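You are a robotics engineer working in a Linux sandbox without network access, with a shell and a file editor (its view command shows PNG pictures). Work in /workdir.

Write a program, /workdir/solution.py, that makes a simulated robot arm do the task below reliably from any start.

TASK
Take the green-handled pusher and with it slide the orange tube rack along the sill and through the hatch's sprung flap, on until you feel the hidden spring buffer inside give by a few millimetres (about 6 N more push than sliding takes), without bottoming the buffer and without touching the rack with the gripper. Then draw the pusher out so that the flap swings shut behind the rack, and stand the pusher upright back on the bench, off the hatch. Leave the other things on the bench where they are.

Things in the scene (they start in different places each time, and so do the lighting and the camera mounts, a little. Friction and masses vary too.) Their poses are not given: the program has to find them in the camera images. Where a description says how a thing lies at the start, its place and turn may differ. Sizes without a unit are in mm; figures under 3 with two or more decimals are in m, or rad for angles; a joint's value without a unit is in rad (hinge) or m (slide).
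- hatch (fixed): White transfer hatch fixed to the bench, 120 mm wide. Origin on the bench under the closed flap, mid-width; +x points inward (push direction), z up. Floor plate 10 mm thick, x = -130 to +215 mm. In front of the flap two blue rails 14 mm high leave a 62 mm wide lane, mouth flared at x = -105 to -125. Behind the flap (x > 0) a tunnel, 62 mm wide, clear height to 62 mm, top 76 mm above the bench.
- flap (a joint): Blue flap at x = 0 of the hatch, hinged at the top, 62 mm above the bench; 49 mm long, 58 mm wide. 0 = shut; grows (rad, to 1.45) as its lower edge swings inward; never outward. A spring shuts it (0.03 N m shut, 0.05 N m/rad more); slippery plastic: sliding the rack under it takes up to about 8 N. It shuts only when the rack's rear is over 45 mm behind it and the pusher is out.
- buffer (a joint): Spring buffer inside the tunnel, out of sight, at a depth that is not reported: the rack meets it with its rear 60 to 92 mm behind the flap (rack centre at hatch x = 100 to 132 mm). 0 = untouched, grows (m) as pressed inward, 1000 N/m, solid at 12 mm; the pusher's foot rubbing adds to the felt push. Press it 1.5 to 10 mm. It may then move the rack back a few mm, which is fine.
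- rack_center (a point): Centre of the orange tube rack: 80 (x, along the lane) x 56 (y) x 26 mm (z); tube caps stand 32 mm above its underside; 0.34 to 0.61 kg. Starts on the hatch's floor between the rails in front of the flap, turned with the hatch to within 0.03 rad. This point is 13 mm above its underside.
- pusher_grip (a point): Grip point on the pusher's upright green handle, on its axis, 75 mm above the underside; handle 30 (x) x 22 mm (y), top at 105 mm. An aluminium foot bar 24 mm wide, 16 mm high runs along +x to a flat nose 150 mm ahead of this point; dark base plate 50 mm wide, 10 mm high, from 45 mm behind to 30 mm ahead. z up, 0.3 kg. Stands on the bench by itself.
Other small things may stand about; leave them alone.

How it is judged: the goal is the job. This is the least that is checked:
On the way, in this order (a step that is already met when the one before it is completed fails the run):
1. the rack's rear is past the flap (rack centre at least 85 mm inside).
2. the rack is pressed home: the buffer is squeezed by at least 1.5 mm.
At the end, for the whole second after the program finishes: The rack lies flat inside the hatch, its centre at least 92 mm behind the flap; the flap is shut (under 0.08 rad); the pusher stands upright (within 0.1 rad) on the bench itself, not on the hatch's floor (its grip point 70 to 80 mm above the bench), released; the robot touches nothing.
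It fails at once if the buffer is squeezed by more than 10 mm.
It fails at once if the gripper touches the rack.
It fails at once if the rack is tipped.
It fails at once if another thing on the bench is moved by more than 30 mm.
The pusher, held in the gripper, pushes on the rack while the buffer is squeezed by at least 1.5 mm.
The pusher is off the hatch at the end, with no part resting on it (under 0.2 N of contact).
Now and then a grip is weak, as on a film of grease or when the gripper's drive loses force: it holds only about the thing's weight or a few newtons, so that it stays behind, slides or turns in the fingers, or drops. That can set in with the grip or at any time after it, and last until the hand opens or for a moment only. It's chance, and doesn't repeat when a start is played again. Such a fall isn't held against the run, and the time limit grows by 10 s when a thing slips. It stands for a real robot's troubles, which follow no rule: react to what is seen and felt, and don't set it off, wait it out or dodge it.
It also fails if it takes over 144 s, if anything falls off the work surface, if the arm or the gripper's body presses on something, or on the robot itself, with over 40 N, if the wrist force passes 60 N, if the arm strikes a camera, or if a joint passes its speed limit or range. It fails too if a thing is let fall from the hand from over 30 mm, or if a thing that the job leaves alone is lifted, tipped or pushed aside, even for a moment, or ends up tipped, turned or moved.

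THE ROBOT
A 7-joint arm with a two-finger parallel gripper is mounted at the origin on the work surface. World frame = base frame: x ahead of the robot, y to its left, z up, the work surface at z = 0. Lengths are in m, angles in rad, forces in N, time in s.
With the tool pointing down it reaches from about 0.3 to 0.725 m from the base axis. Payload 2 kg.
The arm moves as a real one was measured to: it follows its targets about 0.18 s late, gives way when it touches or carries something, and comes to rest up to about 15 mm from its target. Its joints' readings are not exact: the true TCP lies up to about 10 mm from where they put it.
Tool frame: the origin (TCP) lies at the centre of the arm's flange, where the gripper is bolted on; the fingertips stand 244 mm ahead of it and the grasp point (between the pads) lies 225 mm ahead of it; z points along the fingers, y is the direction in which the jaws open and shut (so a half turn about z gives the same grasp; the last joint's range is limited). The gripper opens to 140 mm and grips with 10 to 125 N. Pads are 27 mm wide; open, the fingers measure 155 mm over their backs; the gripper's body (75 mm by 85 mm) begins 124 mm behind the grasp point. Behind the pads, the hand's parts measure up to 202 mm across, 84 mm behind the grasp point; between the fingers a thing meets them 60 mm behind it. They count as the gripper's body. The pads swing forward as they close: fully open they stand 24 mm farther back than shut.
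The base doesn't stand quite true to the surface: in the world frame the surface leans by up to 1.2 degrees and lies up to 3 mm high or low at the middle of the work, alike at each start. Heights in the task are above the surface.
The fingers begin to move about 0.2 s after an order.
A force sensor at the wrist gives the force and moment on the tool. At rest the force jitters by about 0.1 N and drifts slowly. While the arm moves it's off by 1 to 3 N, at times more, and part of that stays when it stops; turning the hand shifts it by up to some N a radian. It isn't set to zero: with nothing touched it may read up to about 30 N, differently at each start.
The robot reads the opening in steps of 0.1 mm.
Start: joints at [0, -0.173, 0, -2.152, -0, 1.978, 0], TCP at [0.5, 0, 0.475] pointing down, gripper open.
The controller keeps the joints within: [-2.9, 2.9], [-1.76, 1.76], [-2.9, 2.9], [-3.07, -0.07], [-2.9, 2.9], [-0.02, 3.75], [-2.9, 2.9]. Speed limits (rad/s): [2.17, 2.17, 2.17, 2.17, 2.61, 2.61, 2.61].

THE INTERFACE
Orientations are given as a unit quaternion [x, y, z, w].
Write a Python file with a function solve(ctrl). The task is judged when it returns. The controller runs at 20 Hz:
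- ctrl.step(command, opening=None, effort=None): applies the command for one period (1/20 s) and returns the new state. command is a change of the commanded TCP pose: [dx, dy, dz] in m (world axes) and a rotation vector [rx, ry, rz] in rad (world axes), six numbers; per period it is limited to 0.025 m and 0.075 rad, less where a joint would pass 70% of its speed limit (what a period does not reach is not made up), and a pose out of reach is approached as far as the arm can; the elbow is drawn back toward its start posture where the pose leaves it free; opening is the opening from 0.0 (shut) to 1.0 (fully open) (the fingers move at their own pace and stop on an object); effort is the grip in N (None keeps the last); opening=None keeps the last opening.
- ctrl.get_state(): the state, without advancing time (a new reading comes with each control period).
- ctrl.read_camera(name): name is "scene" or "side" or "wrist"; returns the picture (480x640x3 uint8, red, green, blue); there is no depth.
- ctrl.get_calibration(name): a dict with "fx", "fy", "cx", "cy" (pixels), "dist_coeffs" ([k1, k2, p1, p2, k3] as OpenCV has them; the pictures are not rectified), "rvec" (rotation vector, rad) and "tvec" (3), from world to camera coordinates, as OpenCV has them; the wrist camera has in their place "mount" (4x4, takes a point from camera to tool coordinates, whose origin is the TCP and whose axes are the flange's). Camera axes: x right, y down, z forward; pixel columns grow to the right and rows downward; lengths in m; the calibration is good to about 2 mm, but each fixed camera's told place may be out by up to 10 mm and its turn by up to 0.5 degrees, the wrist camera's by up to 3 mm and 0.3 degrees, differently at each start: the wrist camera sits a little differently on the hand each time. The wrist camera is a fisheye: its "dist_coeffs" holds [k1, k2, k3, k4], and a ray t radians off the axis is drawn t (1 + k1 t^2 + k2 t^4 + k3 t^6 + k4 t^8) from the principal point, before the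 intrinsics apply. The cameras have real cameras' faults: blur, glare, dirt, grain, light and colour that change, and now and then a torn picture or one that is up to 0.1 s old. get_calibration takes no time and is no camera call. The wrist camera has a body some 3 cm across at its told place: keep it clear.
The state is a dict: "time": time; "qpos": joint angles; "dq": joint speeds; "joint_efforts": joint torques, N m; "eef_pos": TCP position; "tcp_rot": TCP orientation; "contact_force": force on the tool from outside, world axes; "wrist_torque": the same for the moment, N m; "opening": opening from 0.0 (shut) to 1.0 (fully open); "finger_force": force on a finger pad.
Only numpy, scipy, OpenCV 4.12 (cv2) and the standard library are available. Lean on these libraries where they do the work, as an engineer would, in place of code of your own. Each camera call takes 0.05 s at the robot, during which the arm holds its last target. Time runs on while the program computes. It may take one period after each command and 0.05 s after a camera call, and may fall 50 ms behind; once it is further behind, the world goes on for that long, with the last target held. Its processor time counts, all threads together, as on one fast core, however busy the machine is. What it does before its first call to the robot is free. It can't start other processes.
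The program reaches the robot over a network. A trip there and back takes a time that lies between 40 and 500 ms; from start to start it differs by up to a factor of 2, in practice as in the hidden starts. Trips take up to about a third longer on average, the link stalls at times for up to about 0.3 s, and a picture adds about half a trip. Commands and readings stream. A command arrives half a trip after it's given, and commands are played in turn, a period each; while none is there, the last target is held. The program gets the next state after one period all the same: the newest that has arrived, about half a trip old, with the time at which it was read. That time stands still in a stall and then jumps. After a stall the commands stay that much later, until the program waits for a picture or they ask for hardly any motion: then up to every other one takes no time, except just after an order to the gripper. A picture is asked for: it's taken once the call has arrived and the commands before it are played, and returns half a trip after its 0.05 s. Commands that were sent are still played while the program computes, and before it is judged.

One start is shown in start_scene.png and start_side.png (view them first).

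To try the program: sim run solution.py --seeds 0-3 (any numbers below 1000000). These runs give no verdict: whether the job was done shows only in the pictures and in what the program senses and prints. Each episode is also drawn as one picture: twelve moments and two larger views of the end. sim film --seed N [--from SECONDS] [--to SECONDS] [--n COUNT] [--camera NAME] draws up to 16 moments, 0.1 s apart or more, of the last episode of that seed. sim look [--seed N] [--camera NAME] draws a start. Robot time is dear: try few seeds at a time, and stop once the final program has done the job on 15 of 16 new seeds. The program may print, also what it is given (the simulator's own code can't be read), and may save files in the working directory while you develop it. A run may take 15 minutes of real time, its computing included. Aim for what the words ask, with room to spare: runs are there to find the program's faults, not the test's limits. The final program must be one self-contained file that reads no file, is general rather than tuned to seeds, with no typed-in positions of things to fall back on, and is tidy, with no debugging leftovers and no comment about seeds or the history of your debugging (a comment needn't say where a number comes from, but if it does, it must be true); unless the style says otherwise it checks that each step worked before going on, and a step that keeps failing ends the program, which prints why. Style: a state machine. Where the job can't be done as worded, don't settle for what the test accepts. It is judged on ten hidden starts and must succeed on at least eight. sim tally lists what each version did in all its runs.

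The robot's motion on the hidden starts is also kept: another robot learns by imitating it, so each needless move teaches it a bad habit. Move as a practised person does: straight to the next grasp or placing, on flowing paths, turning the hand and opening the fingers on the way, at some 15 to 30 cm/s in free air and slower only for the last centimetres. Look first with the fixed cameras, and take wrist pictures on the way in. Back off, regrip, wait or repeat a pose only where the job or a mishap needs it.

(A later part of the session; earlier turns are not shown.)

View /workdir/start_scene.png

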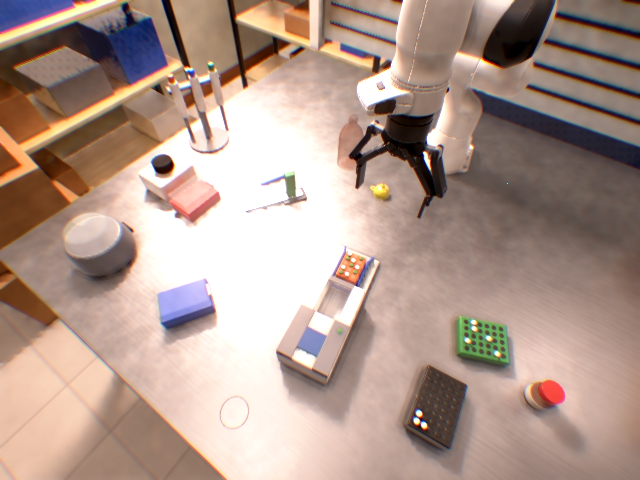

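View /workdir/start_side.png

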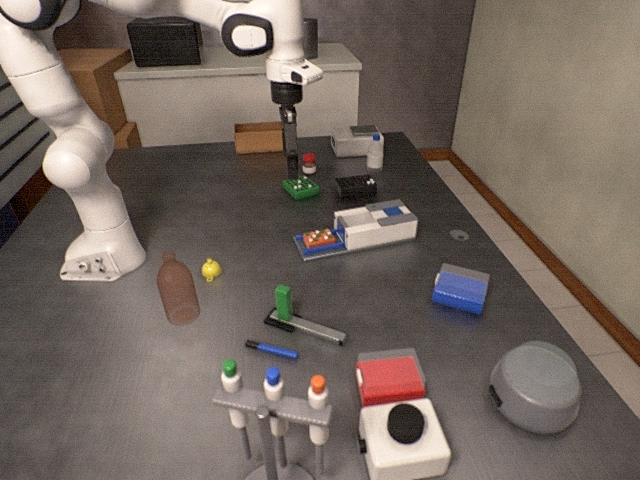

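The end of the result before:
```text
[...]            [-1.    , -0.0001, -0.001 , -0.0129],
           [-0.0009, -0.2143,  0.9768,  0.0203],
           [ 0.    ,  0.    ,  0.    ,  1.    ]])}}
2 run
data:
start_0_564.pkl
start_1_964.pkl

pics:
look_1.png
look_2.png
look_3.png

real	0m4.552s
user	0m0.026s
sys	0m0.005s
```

```bash
cd /workdir; mkdir -p looks; for s in $(seq 0 23); do for c in scene side wrist; do f=$(sim look --seed $s --camera $c | awk '{print $2}'); mv $f looks/${c}_$s.png; done; done
python3 -c "
import cv2,numpy as np
for c in ('scene','side','wrist'):
  for k in (0,1):
    im=[cv2.imread(f'looks/{c}_{s}.png') for s in range(12*k,12*k+12)]
    if c=='wrist': im=[cv2.resize(i,(480,360),interpolation=cv2.INTER_AREA) for i in im]
    else: im=[i[100:460,80:560] for i in im]
    cv2.imwrite(f'm_{c}{k}.png',np.vstack([np.hstack(im[i*4:i*4+4]) for i in range(3)]))
"
```

View /workdir/m_scene0.png

View /workdir/m_scene1.png

View /workdir/m_side0.png

View /workdir/m_wrist0.png

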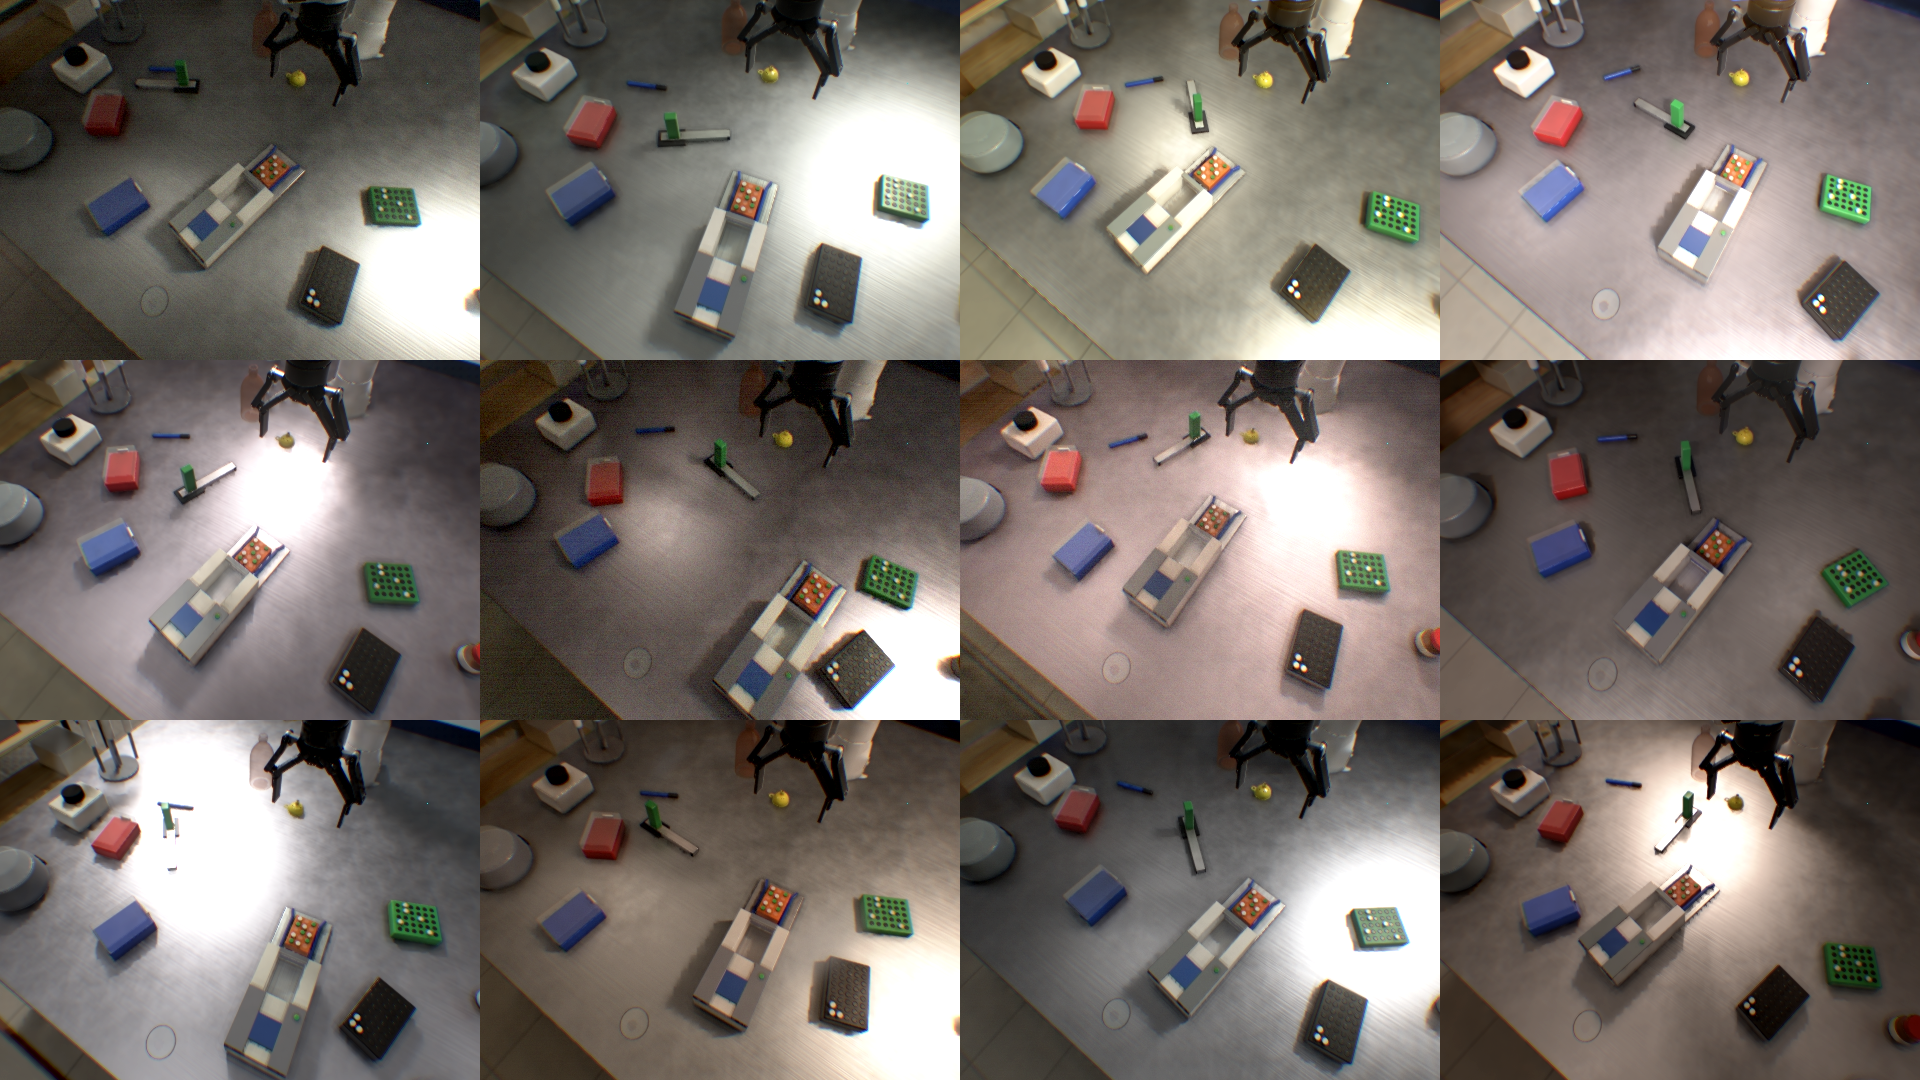

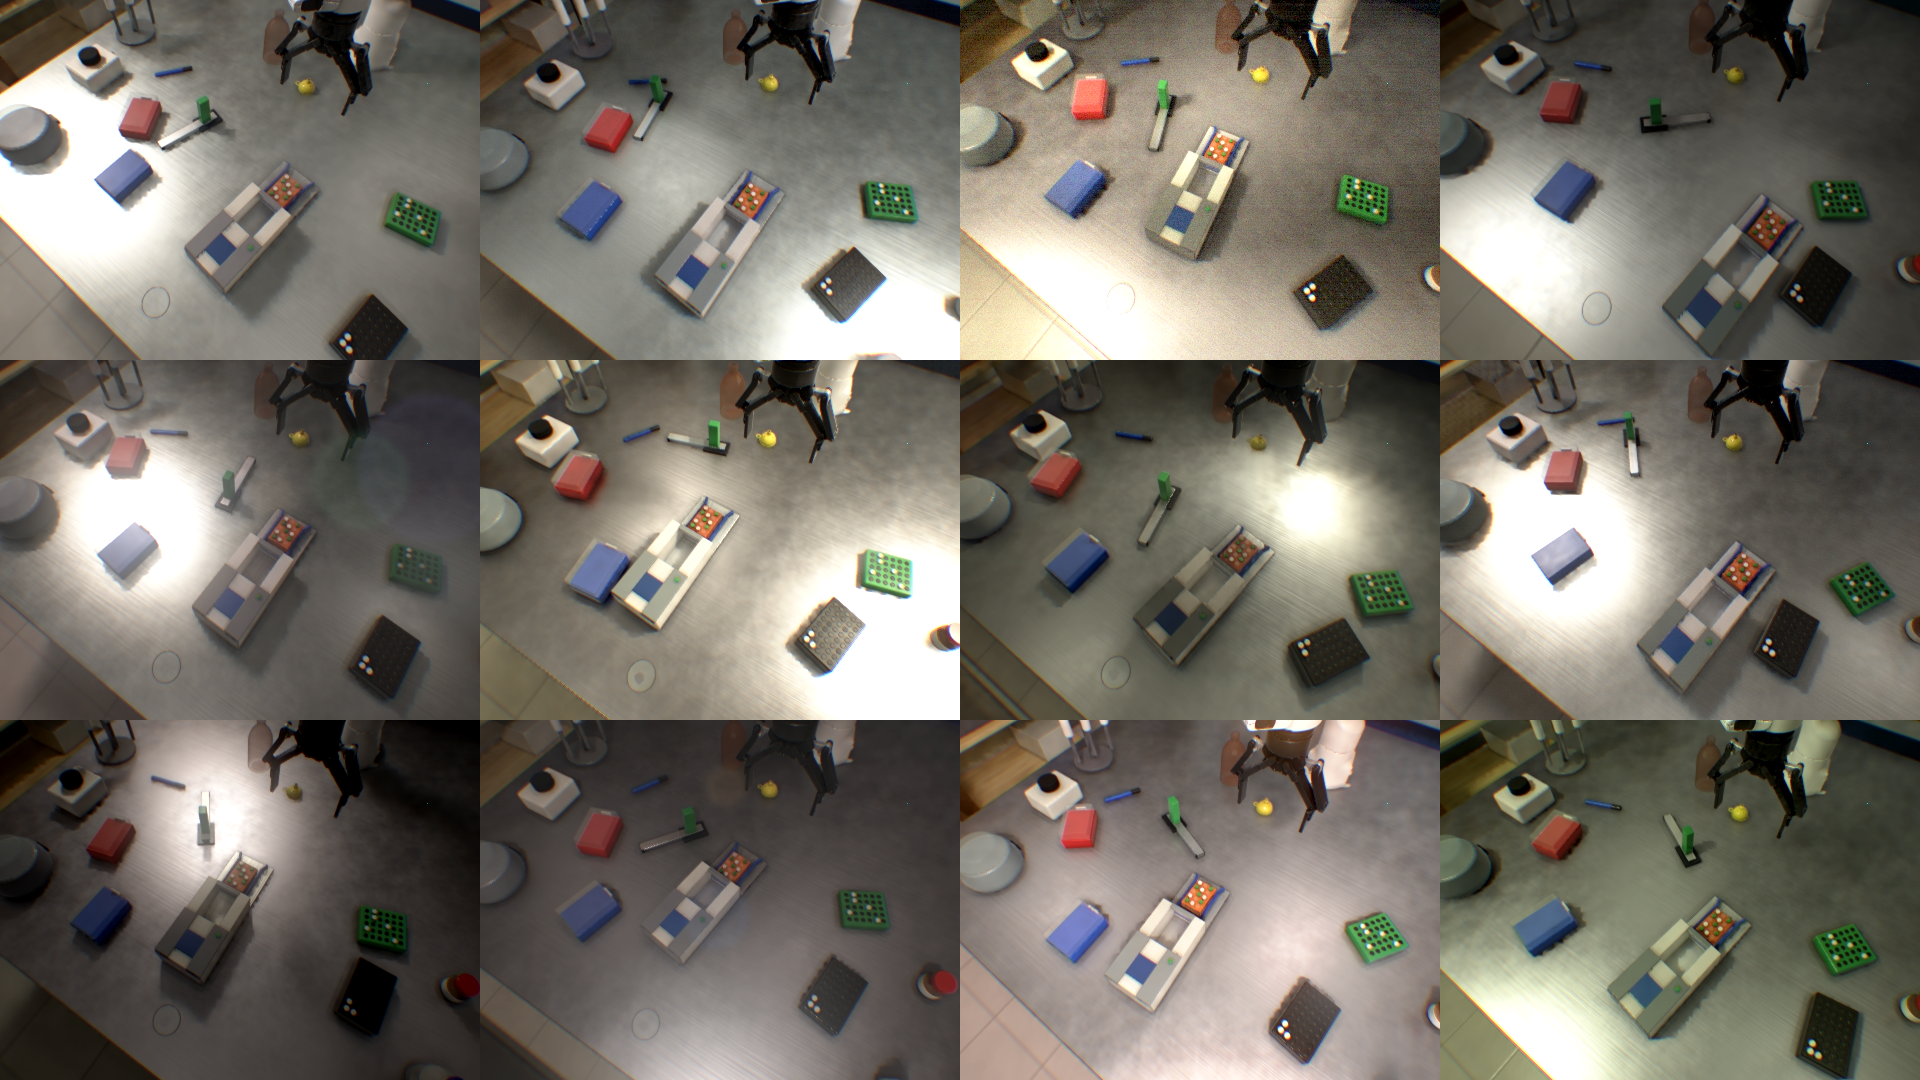

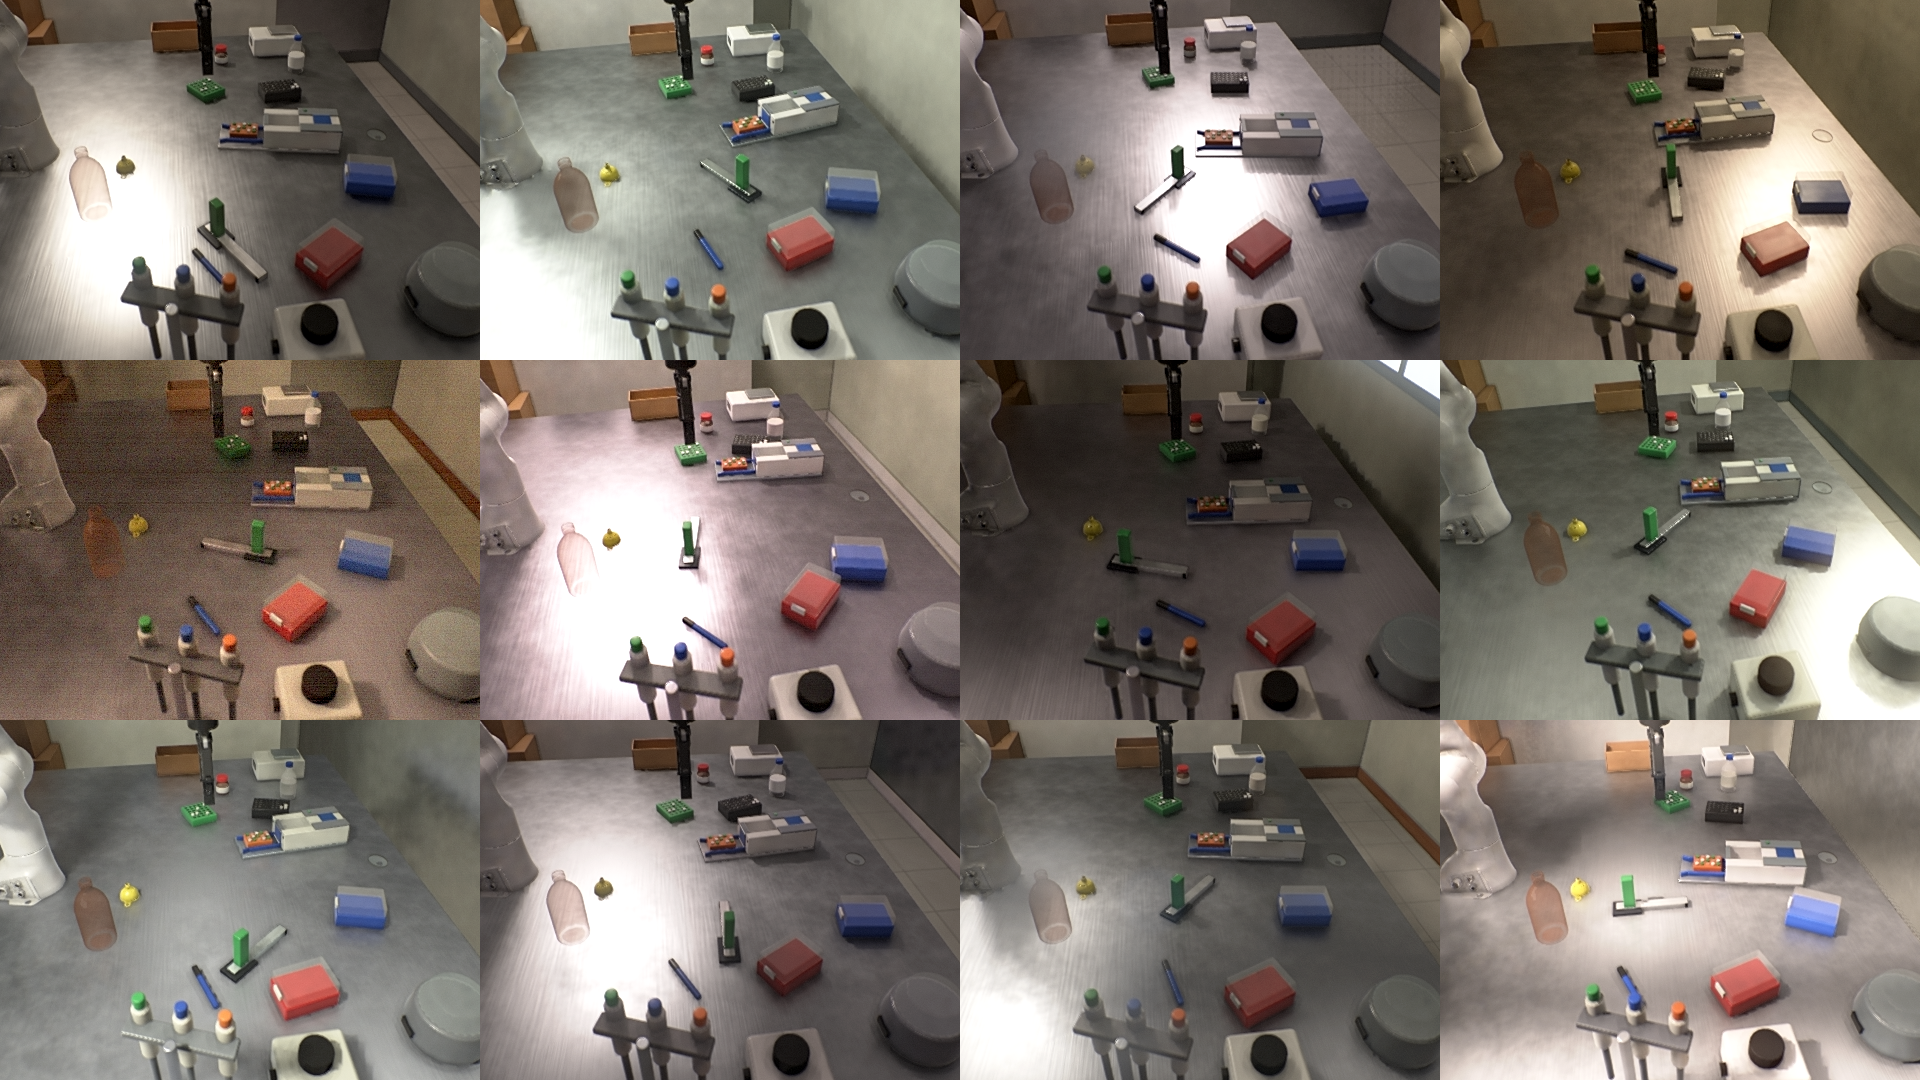

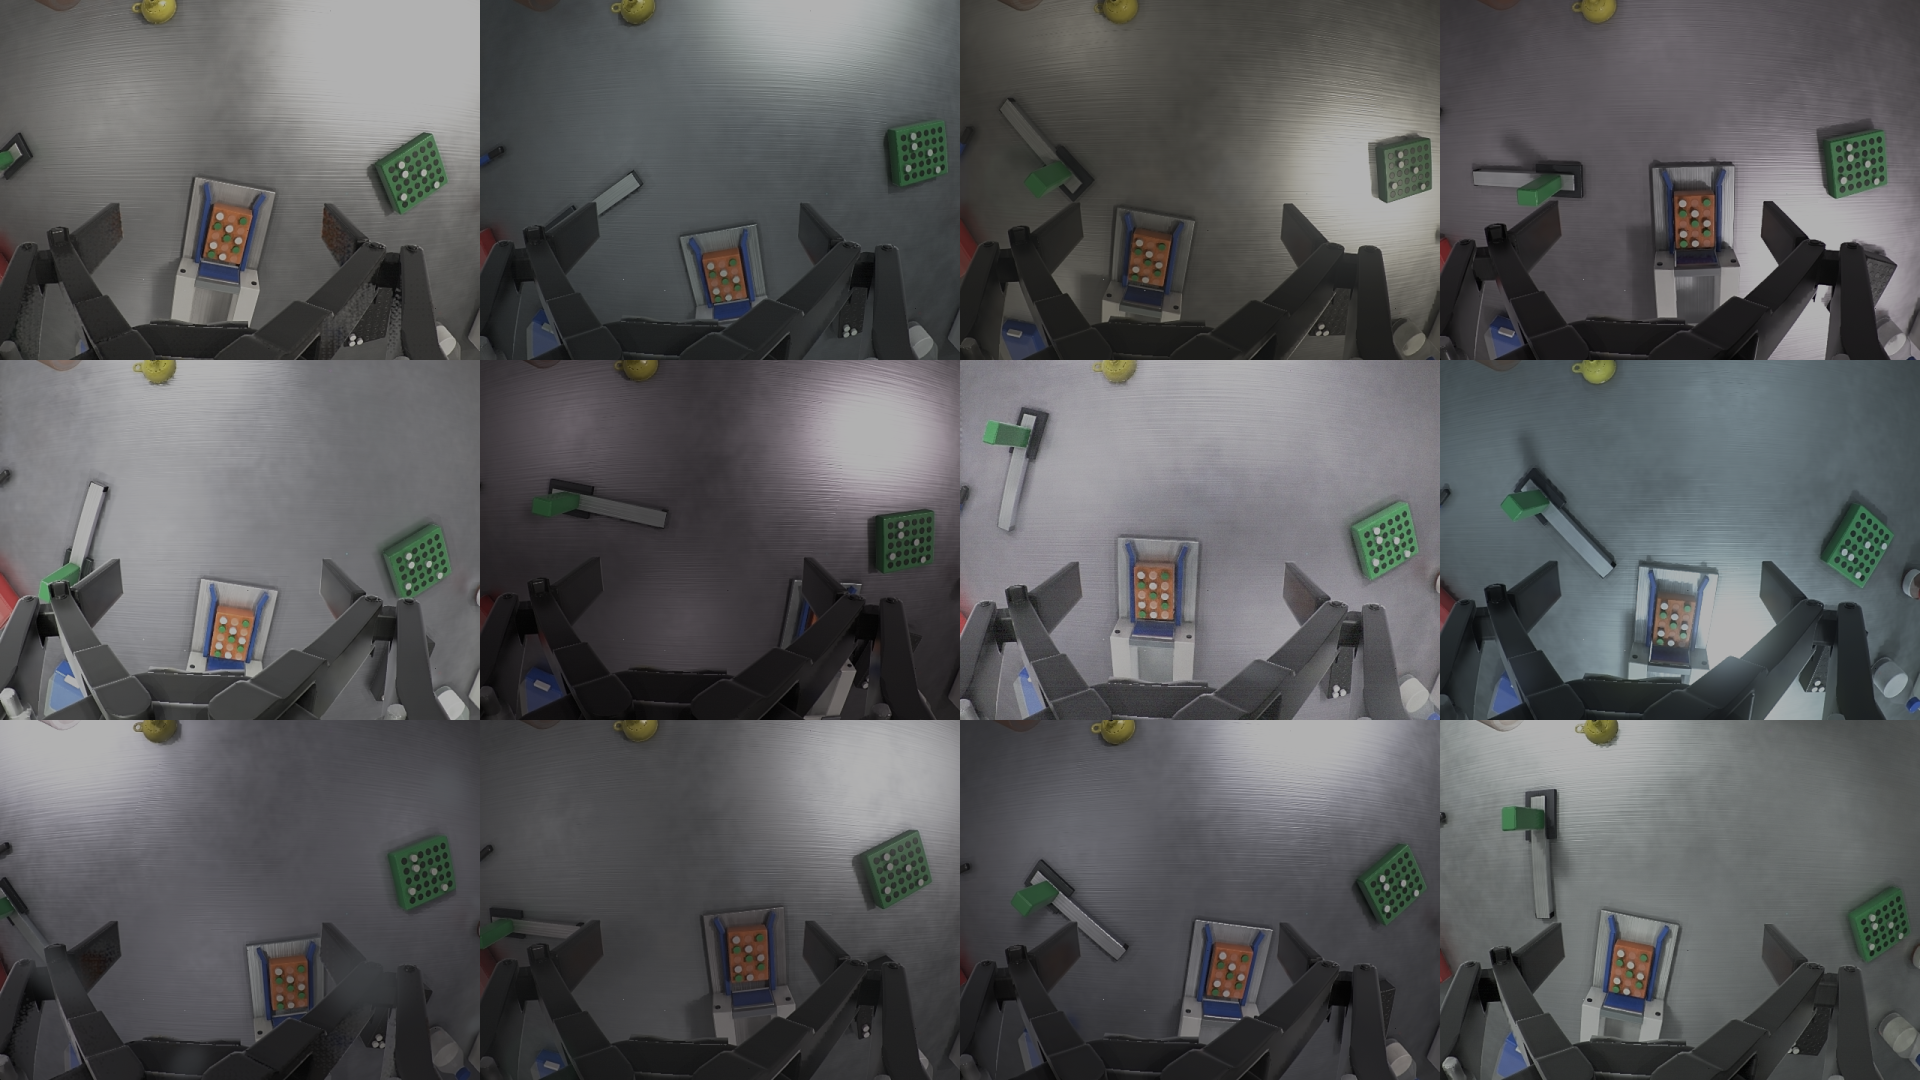

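```bash
cd /workdir; cat > cal.py <<'E'
import pickle, base64
def solve(ctrl):
    d={n:ctrl.get_calibration(n) for n in ('scene','side','wrist')}
    print('CAL',[[round(float(v),6) for k in ('rvec','tvec') for v in d[n][k]] for n in ('scene','side')])
E
sim run cal.py --seeds 0-23 > cal.txt; head -8 cal.txt
cat > off.py <<'E'
import pickle,glob,re,copy,cv2,numpy as np
base=pickle.load(open(sorted(glob.glob('/workdir/data/start_*'))[0],'rb'))
def starts():
    t=open('/workdir/cal.txt').read()
    for s,c in re.findall(r'seed (\d+):.*?CAL (\[\[.*?\]\])',t,re.S):
        c=eval(c); d={}
        for i,n in enumerate(('scene','side','wrist')):
            k=copy.deepcopy(base['cal_'+n])
            if i<2: k['rvec']=np.array(c[i][:3]);k['tvec']=np.array(c[i][3:])
            d[n]=(cv2.imread(f'/workdir/looks/{n}_{s}.png')[...,::-1].copy(),k)
        yield int(s),d
E
python3 -c "
import cv2,numpy as np
a=[cv2.resize(cv2.imread(f'looks/wrist_{s}.png')[y:y+220,x:x+220],None,fx=3.5,fy=3.5,interpolation=cv2.INTER_CUBIC) for s,x,y in ((3,230,205),(6,150,220),(3,10,130),(11,30,70))]
cv2.imwrite('t.png',np.vstack([np.hstack(a[:2]),np.hstack(a[2:])]))"
```

View /workdir/t.png

```text
seed 0: ran (1.3 s)
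  peaks (forces smoothed over 0.04 s; joint_speed as a share of its limit): {'wrist_N': 0.05, 'joint_speed': 0.0}
  printed:
    CAL [[1.293727, 2.443136, -0.702289, 0.399242, -0.313055, 1.150399], [2.157226, -0.174099, 0.075936, -0.599976, 0.0536, 1.198475]]
seed 1: ran (1.3 s)
  peaks (forces smoothed over 0.04 s; joint_speed as a share of its limit): {'wrist_N': 0.05, 'joint_speed': 0.0}
  printed:
    CAL [[1.362806, 2.390498, -0.697848, 0.370786, -0.343417, 1.124828], [2.169101, -0.214288, 0.055684, -0.59601, 0.076912, 1.196369]]
```

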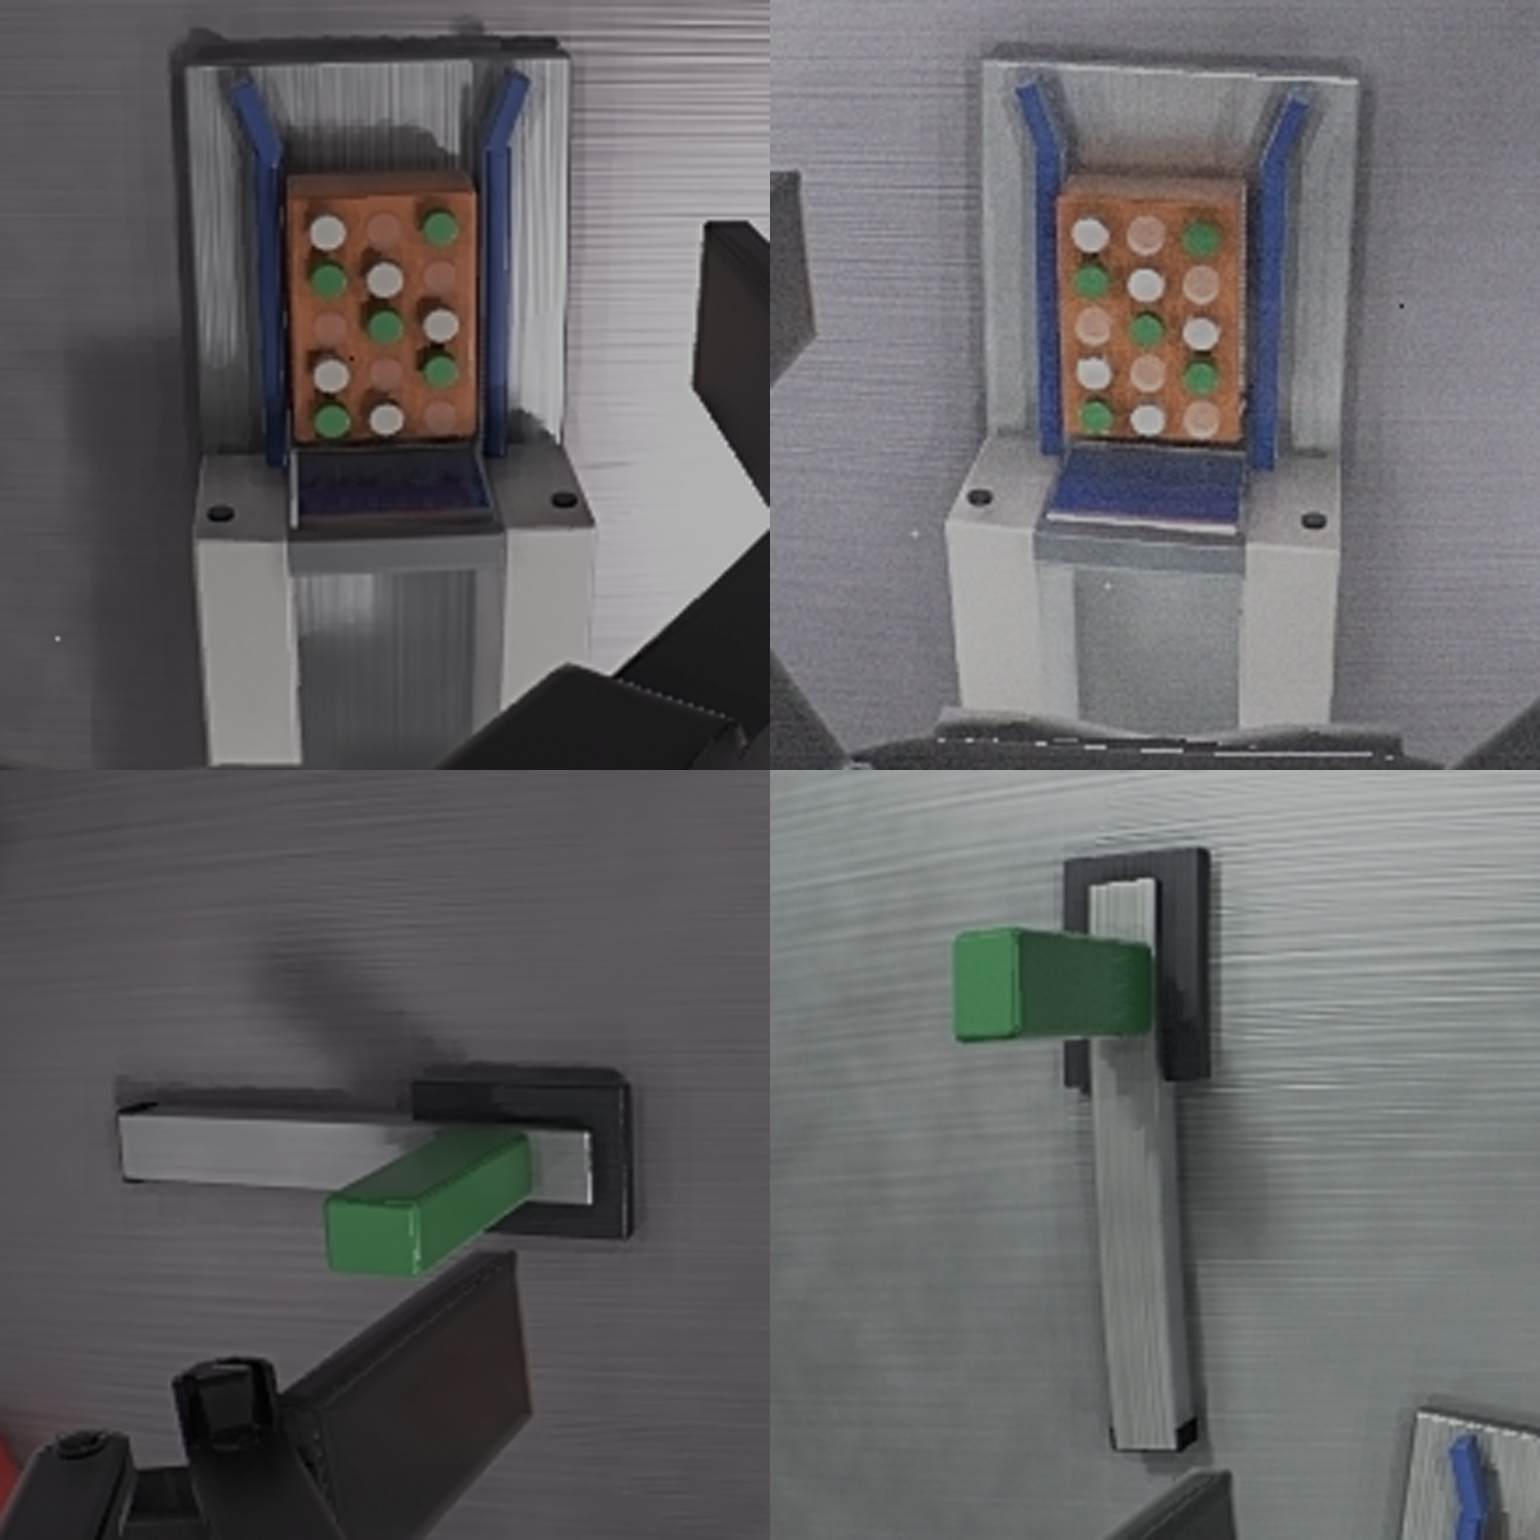

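```bash
cd /workdir; cat > vis.py <<'E'
import cv2
import numpy as np
from scipy.ndimage import map_coordinates
from scipy.optimize import least_squares
from scipy.spatial.transform import Rotation

MM = 1e-3

# ---------------------------------------------------------------- poses


def pose(position=(0, 0, 0), rotvec=(0, 0, 0)):
    matrix = np.eye(4)
    matrix[:3, :3] = Rotation.from_rotvec(rotvec).as_matrix()
    matrix[:3, 3] = position
    return matrix


def level_pose(position, yaw):
    return pose(position, (0, 0, yaw))


def apply(matrix, points):
    return np.asarray(points) @ matrix[:3, :3].T + matrix[:3, 3]


def yaw_of(matrix):
    return np.arctan2(matrix[1, 0], matrix[0, 0])


def tilt_of(matrix):
    return np.arccos(np.clip(matrix[2, 2], -1, 1))


def wrap(angle):
    return (angle + np.pi) % (2 * np.pi) - np.pi


def difference(a, b):
    """Shift and turn, in world axes, that take pose b to pose a."""
    turn = Rotation.from_matrix(a[:3, :3] @ b[:3, :3].T).as_rotvec()
    return np.r_[a[:3, 3] - b[:3, 3], turn]


def moved(matrix, change):
    """The pose after a shift and a turn about its own origin, in world axes."""
    result = pose(matrix[:3, 3] + change[:3], change[3:])
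    result[:3, :3] = result[:3, :3] @ matrix[:3, :3]
    return result


inv = np.linalg.inv

# ---------------------------------------------------------------- pictures

LIGHT, GREEN, BLUE, ORANGE, DARK = range(5)


class View:
    """One picture with the pose and optics of the camera that took it."""

    def __init__(self, image, calibration, tool=None):
        self.image = image
        self.matrix = np.array([[calibration["fx"], 0, calibration["cx"]],
                                [0, calibration["fy"], calibration["cy"]], [0, 0, 1]])
        self.distortion = np.array(calibration["dist_coeffs"], float)
        self.fisheye = "mount" in calibration
        if self.fisheye:
            self.pose = tool @ np.array(calibration["mount"])
        else:
            self.pose = inv(pose(calibration["tvec"], np.array(calibration["rvec"])))
        self.centre = self.pose[:3, 3]
        rgb = cv2.GaussianBlur(image.astype(np.float32), (0, 0), 0.8)
        bench = rgb[120:400:4, 140:500:4].reshape(-1, 3) + 1
        tint = np.median(bench / bench.mean(axis=1, keepdims=True), axis=0)
        r, g, b = cv2.split(rgb / tint)
        grey = (r + g + b) / 3 + 12
        # Indexed by LIGHT, GREEN, BLUE and ORANGE.
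        self.maps = [np.log(grey), (g - (r + b) / 2 - np.abs(r - b) / 2) / grey,
                     (b - np.maximum(r, g)) / grey, np.minimum(r - g, r - b) / grey]

    def project(self, points):
        local = apply(inv(self.pose), np.reshape(points, (-1, 3)))[:, None]
        lens = cv2.fisheye if self.fisheye else cv2
        pixels = lens.projectPoints(local, np.zeros(3), np.zeros(3), self.matrix, self.distortion)[0]
        return pixels.reshape(np.shape(points)[:-1] + (2,))

    def rays(self, pixels):
        lens = cv2.fisheye if self.fisheye else cv2
        flat = lens.undistortPoints(np.reshape(pixels, (-1, 1, 2)).astype(float), self.matrix, self.distortion)
        rays = np.c_[flat[:, 0], np.ones(len(flat))] @ self.pose[:3, :3].T
        return rays / np.linalg.norm(rays, axis=1, keepdims=True)

    def sample(self, channel, pixels):
        return map_coordinates(self.maps[channel], [pixels[..., 1], pixels[..., 0]], order=1, mode="nearest")

    def blobs(self, colour):
        """Patches of a colour as (ray, solid angle), cut at several levels to cope with glare."""
        smooth = cv2.GaussianBlur(self.maps[colour], (0, 0), 1.5)
        found = []
        for level in (0.05, 0.12, 0.25):
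            mask = cv2.morphologyEx((smooth > level).astype(np.uint8), cv2.MORPH_CLOSE, np.ones((5, 5)))
            _, _, stats, centres = cv2.connectedComponentsWithStats(mask)
            found += [(self.rays(centre)[0], area / self.matrix[0, 0] ** 2)
                      for area, centre in zip(stats[1:, cv2.CC_STAT_AREA], centres[1:]) if area > 50]
        return found


# ---------------------------------------------------------------- shapes


def box(colour, x, y, z):
    """A box given by its extents in mm, as (pose, half sizes, colour)."""
    low, high = np.sort([x, y, z]).T * MM
    return pose((low + high) / 2), (high - low) / 2, colour


class Shape:
    """A rigid thing made of coloured boxes, with sample points along its edges."""

    def __init__(self, boxes, spacing=5 * MM):
        self.to_box = np.array([inv(frame) for frame, _, _ in boxes])
        self.halves = np.array([half for _, half, _ in boxes])
        self.colours = np.array([colour for _, _, colour in boxes])
        points, directions = [], []
        for frame, half, _ in boxes:
            for axis in range(3):
                count = max(1, round(2 * half[axis] / spacing))
                along = (2 * np.arange(count) + 1) / count - 1
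                for corner in ((1, 1), (1, -1), (-1, 1), (-1, -1)):
                    unit = np.roll(np.c_[along, np.tile(corner, (count, 1))], axis, axis=1)
                    points.append(apply(frame, unit * half))
                    directions.append(np.tile(frame[:3, axis], (count, 1)))
        self.points, self.directions = np.vstack(points), np.vstack(directions)

    def cast(self, origin, rays, shrink=0.0):
        """Distance to, and colour of, the first box that each ray meets."""
        start = (self.to_box[:, :3, :3] @ origin + self.to_box[:, :3, 3])[:, :, None]
        step = self.to_box[:, :3, :3] @ rays.T + 1e-12
        reach = (self.halves[:, :, None] - shrink) / np.abs(step)
        enter, leave = (-start / step - reach).max(axis=1), (-start / step + reach).min(axis=1)
        enter[enter > leave] = np.inf
        distance = enter.min(axis=0)
        return distance, np.where(np.isfinite(distance), self.colours[enter.argmin(axis=0)], LIGHT)

    def edges(self, view, place):
        """Visible edge points, their pixels and picture normals, and the colours on their two sides."""
        origin = apply(inv(place), view.centre)
        visible = self.cast(origin, self.points - origin, 0.2 * MM)[0] > 1
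        points = self.points[visible]
        pixels = view.project(apply(place, points))
        along = view.project(apply(place, points + MM * self.directions[visible])) - pixels
        normals = along[:, ::-1] * (1, -1) / (np.linalg.norm(along, axis=1, keepdims=True) + 1e-9)
        sides = np.array([self.cast(origin, view.rays(pixels + side * normals) @ place[:3, :3])[1]
                          for side in (-1, 1)]).T
        inside = np.all((pixels > 4) & (pixels < np.array(view.image.shape[1::-1]) - 5), axis=1)
        return points[inside], pixels[inside], normals[inside], sides[inside]


def edge_response(view, pixels, normals, sides, offsets):
    """How much the picture looks like the expected edge, at offsets along each normal."""
    across = np.r_[offsets[0] - 1, offsets, offsets[-1] + 1]
    line = pixels[:, None] + normals[:, None] * across[:, None]

    def slope(channel, rows):
        values = view.sample(channel, line[rows])
        return values[:, 2:] - values[:, :-2]

    def polarity(colour):
        return (sides[:, 1:] == colour) * 1.0 - (sides[:, :1] == colour)

    light = slope(LIGHT, slice(None))
    response = np.where(polarity(DARK) != 0, -polarity(DARK) * light, np.abs(light))
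    for colour in (ORANGE, BLUE, GREEN):
        rows = polarity(colour)[:, 0] != 0
        response[rows] = polarity(colour)[rows] * slope(colour, rows)
    return np.maximum(response, 0)


def edge_score(shape, views, place):
    """Mean edge strength, 0 to 1, along the shape's outline."""
    strengths = [edge_response(view, *shape.edges(view, place)[1:], np.arange(-1, 2)).max(axis=1)
                 for view in views]
    return np.mean(np.tanh(np.concatenate(strengths + [[0]]) / 0.2))


def fit(shape, views, guess, slack, reaches):
    """Pulls the shape's edges onto those in the pictures.

    slack is the doubt about the guess (shift and turn in world axes); reaches
    are the search widths in pixels, one for each round.
    """
    place, slack = guess, np.asarray(slack)
    for reach in reaches:
        offsets = np.arange(-reach, reach + 1)
        rows, targets = [], []
        for view in views:
            points, pixels, normals, sides = shape.edges(view, place)
            if len(points) == 0:
                continue
            response = edge_response(view, pixels, normals, sides, offsets)
            before, here, after = response[:, :-2], response[:, 1:-1], response[:, 2:]
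            merit = np.sqrt(here) * (here >= before) * (here > after) * np.exp(-(offsets[1:-1] / reach) ** 2)
            best = np.arange(len(points)), merit.argmax(axis=1)
            bend = np.maximum(2 * here[best] - before[best] - after[best], 1e-6)
            shift = offsets[1:-1][best[1]] + (after[best] - before[best]) / (2 * bend)
            good = (merit[best] > 0) & (here[best] > 0.05)
            nudged = np.array([apply(moved(place, 1e-4 * axis), points) for axis in np.eye(6)])
            jacobian = np.sum((view.project(nudged) - pixels) * normals, axis=2).T / 1e-4
            rows.append(jacobian[good] * slack)
            targets.append(shift[good] + jacobian[good] @ difference(place, guess))
        if sum(map(len, rows)) < 10:
            break
        rows, targets = np.vstack(rows), np.concatenate(targets)
        change = difference(place, guess) / slack
        for scale in np.geomspace(reach, max(reach / 6, 0.5), 6):
            weights = 0.3 / (1 + ((rows @ change - targets) / scale) ** 2) ** 2
            change = np.linalg.solve(rows.T * weights @ rows + np.eye(6), rows.T @ (weights * targets))
        place = moved(guess, change * slack)
    return place


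def hatch_boxes():
    boxes = [box(LIGHT, (-130, 215), (-60, 60), (0, 10)),
             box(LIGHT, (-4, 215), (-31, 31), (62, 76)),
             box(BLUE, (-1.5, 1.5), (-29, 29), (13, 62))]
    for side in (-1, 1):
        boxes += [box(LIGHT, (-4, 215), (31 * side, 60 * side), (10, 76)),
                  box(BLUE, (-105, -4), (31 * side, 37 * side), (10, 24)),
                  (level_pose(np.array([-115, 38.5 * side, 17]) * MM, -0.42 * side),
                   np.array([11.5, 3, 7]) * MM, BLUE)]
    return boxes


PUSHER_BOXES = [box(GREEN, (-15, 15), (-11, 11), (16, 105)),
                box(LIGHT, (-34, 150), (-12, 12), (0, 16)),
                box(DARK, (-45, 30), (-25, 25), (0, 10))]
PUSHER = Shape(PUSHER_BOXES)
RACK = Shape([box(ORANGE, (-40, 40), (-28, 28), (-13, 13))])


def hatch_shape(rack):
    """The hatch with the rack in it, at a pose given in the hatch's frame."""
    return Shape(hatch_boxes() + [(rack, RACK.halves[0], ORANGE)])


def sightings(views, colour, heights, areas):
    """Places where both fixed cameras see a patch of the colour, of fitting height and size."""
    first, second = views
    others = second.blobs(colour)
    places = []
    for ray_a, size_a in first.blobs(colour):
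        for ray_b, size_b in others:
            ranges = np.linalg.lstsq(np.c_[ray_a, -ray_b], second.centre - first.centre)[0]
            a, b = first.centre + ranges[0] * ray_a, second.centre + ranges[1] * ray_b
            place, sizes = (a + b) / 2, np.array([size_a, size_b]) * ranges ** 2
            if (np.linalg.norm(a - b) < 0.035 and heights[0] < place[2] < heights[1]
                    and areas[0] < sizes.min() and sizes.max() < areas[1] and np.hypot(*place[:2]) < 0.85
                    and all(np.linalg.norm(place - known) > 0.015 for known, _ in places)):
                places.append((place, (a, b)))
    return places
E
cat > t1.py <<'E'
from vis import *; import off,time
np.set_printoptions(precision=3,suppress=True)
for s,d in off.starts():
    t=time.process_time()
    V=[View(*d[n]) for n in ('scene','side')]
    g=sightings(V,GREEN,(0.035,0.1),(8e-4,6e-3)); o=sightings(V,ORANGE,(0.0,0.06),(8e-4,9e-3))
    print(s,'G',[(p,round(np.linalg.norm(a-b)*1e3)) for p,(a,b) in g],'O',[(p,round(np.linalg.norm(a-b)*1e3)) for p,(a,b) in o],round(time.process_time()-t,2))
print([v.centre for v in V])
E
python3 t1.py | sed 's/array//g'
```

```text
0 G [(([ 0.476, -0.375,  0.064]), 9)] O [(([ 0.478, -0.632,  0.033]), 0), (([0.59 , 0.007, 0.031]), 5), (([0.753, 0.211, 0.015]), 7), (([ 0.136, -0.083,  0.022]), 12)] 0.13
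1 G [(([ 0.601, -0.223,  0.053]), 1)] O [(([ 0.261, -0.099,  0.009]), 4), (([0.666, 0.036, 0.02 ]), 5), (([0.615, 0.538, 0.052]), 5)] 0.11
2 G [(([ 0.511, -0.172,  0.062]), 11)] O [(([ 0.643, -0.043,  0.029]), 10), (([0.64 , 0.546, 0.058]), 14)] 0.1
3 G [(([ 0.525, -0.162,  0.054]), 2)] O [(([ 0.255, -0.096,  0.009]), 20), (([0.576, 0.048, 0.023]), 9), (([0.707, 0.317, 0.012]), 11), (([0.574, 0.559, 0.057]), 8)] 0.13
4 G [(([ 0.565, -0.249,  0.062]), 5)] O [(([-0.19 ,  0.049,  0.021]), 23), (([0.66 , 0.011, 0.029]), 4), (([0.772, 0.291, 0.027]), 14), (([0.626, 0.521, 0.06 ]), 3)] 0.19
5 G [(([ 0.46 , -0.201,  0.063]), 9)] O [(([ 0.252, -0.098,  0.021]), 9), (([0.658, 0.191, 0.047]), 14), (([0.65 , 0.192, 0.027]), 11), (([ 0.124, -0.067,  0.006]), 11), (([ 0.482, -0.637,  0.032]), 8)] 0.13
6 G [(([ 0.366, -0.242,  0.069]), 2)] O [(([ 0.6  , -0.037,  0.033]), 4), (([0.752, 0.266, 0.015]), 1), (([0.758, 0.263, 0.028]), 6), (([0.604, 0.51 , 0.042]), 18), (([ 0.604, -0.034,  0.017]), 11)] 0.11
7 G [(([ 0.454, -0.171,  0.062]), 1)] O [(([ 0.25 , -0.086,  0.015]), 14), (([0.634, 0.024, 0.031]), 5), (([0.73 , 0.259, 0.028]), 28)] 0.09
8 G [(([ 0.531, -0.39 ,  0.051]), 5)] O [(([0.648, 0.101, 0.017]), 10), (([0.572, 0.507, 0.043]), 5)] 0.09
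9 G [(([ 0.56 , -0.337,  0.056]), 1)] O [(([ 0.254, -0.089,  0.014]), 5), (([0.592, 0.069, 0.028]), 9), (([0.584, 0.548, 0.052]), 18)] 0.13
10 G [(([ 0.504, -0.187,  0.066]), 9)] O [(([ 0.255, -0.082,  0.016]), 2), (([0.624, 0.085, 0.033]), 13), (([0.576, 0.54 , 0.053]), 21)] 0.09
11 G [(([ 0.4  , -0.188,  0.068]), 5)] O [(([ 0.624, -0.052,  0.038]), 0)] 0.1
12 G [(([ 0.553, -0.262,  0.061]), 9)] O [(([ 0.253, -0.092,  0.008]), 9), (([0.613, 0.047, 0.028]), 10), (([0.56 , 0.576, 0.056]), 11)] 0.11
13 G [] O [(([ 0.255, -0.09 ,  0.014]), 1), (([0.66 , 0.043, 0.029]), 1), (([0.646, 0.531, 0.06 ]), 10)] 0.11
14 G [(([ 0.529, -0.263,  0.049]), 2)] O [(([ 0.249, -0.092,  0.005]), 14), (([ 0.573, -0.048,  0.02 ]), 1), (([0.576, 0.519, 0.047]), 2), (([ 0.196, -0.249,  0.001]), 22)] 0.11
15 G [(([ 0.541, -0.196,  0.056]), 2)] O [(([ 0.254, -0.091,  0.005]), 1), (([0.665, 0.184, 0.037]), 4), (([0.571, 0.49 , 0.058]), 5)] 0.11
16 G [] O [(([0.598, 0.034, 0.022]), 2), (([0.587, 0.564, 0.045]), 2)] 0.12
17 G [(([ 0.371, -0.223,  0.067]), 14)] O [(([ 0.624, -0.103,  0.023]), 8), (([0.731, 0.223, 0.015]), 5), (([0.725, 0.225, 0.001]), 7), (([0.615, 0.478, 0.045]), 26)] 0.12
18 G [(([ 0.587, -0.202,  0.061]), 9)] O [(([ 0.262, -0.087,  0.009]), 13), (([0.635, 0.049, 0.034]), 11), (([0.62 , 0.524, 0.056]), 14)] 0.11
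19 G [(([ 0.418, -0.379,  0.064]), 9)] O [(([ 0.258, -0.094,  0.014]), 14), (([0.652, 0.115, 0.031]), 9)] 0.15
20 G [] O [(([ 0.618, -0.081,  0.023]), 1), (([0.616, 0.466, 0.048]), 8)] 0.13
21 G [(([ 0.512, -0.231,  0.054]), 4)] O [(([ 0.249, -0.1  ,  0.008]), 14), (([ 0.569, -0.055,  0.025]), 8), (([0.619, 0.461, 0.056]), 1)] 0.13
22 G [(([ 0.468, -0.278,  0.056]), 2)] O [(([ 0.25 , -0.087,  0.016]), 9), (([ 0.648, -0.065,  0.029]), 1)] 0.11
23 G [(([ 0.478, -0.137,  0.048]), 10)] O [(([0.635, 0.047, 0.022]), 2), (([0.547, 0.496, 0.054]), 4)] 0.14
[([0.973, 0.15 , 0.761]), ([ 0.437, -1.052,  0.738])]
```

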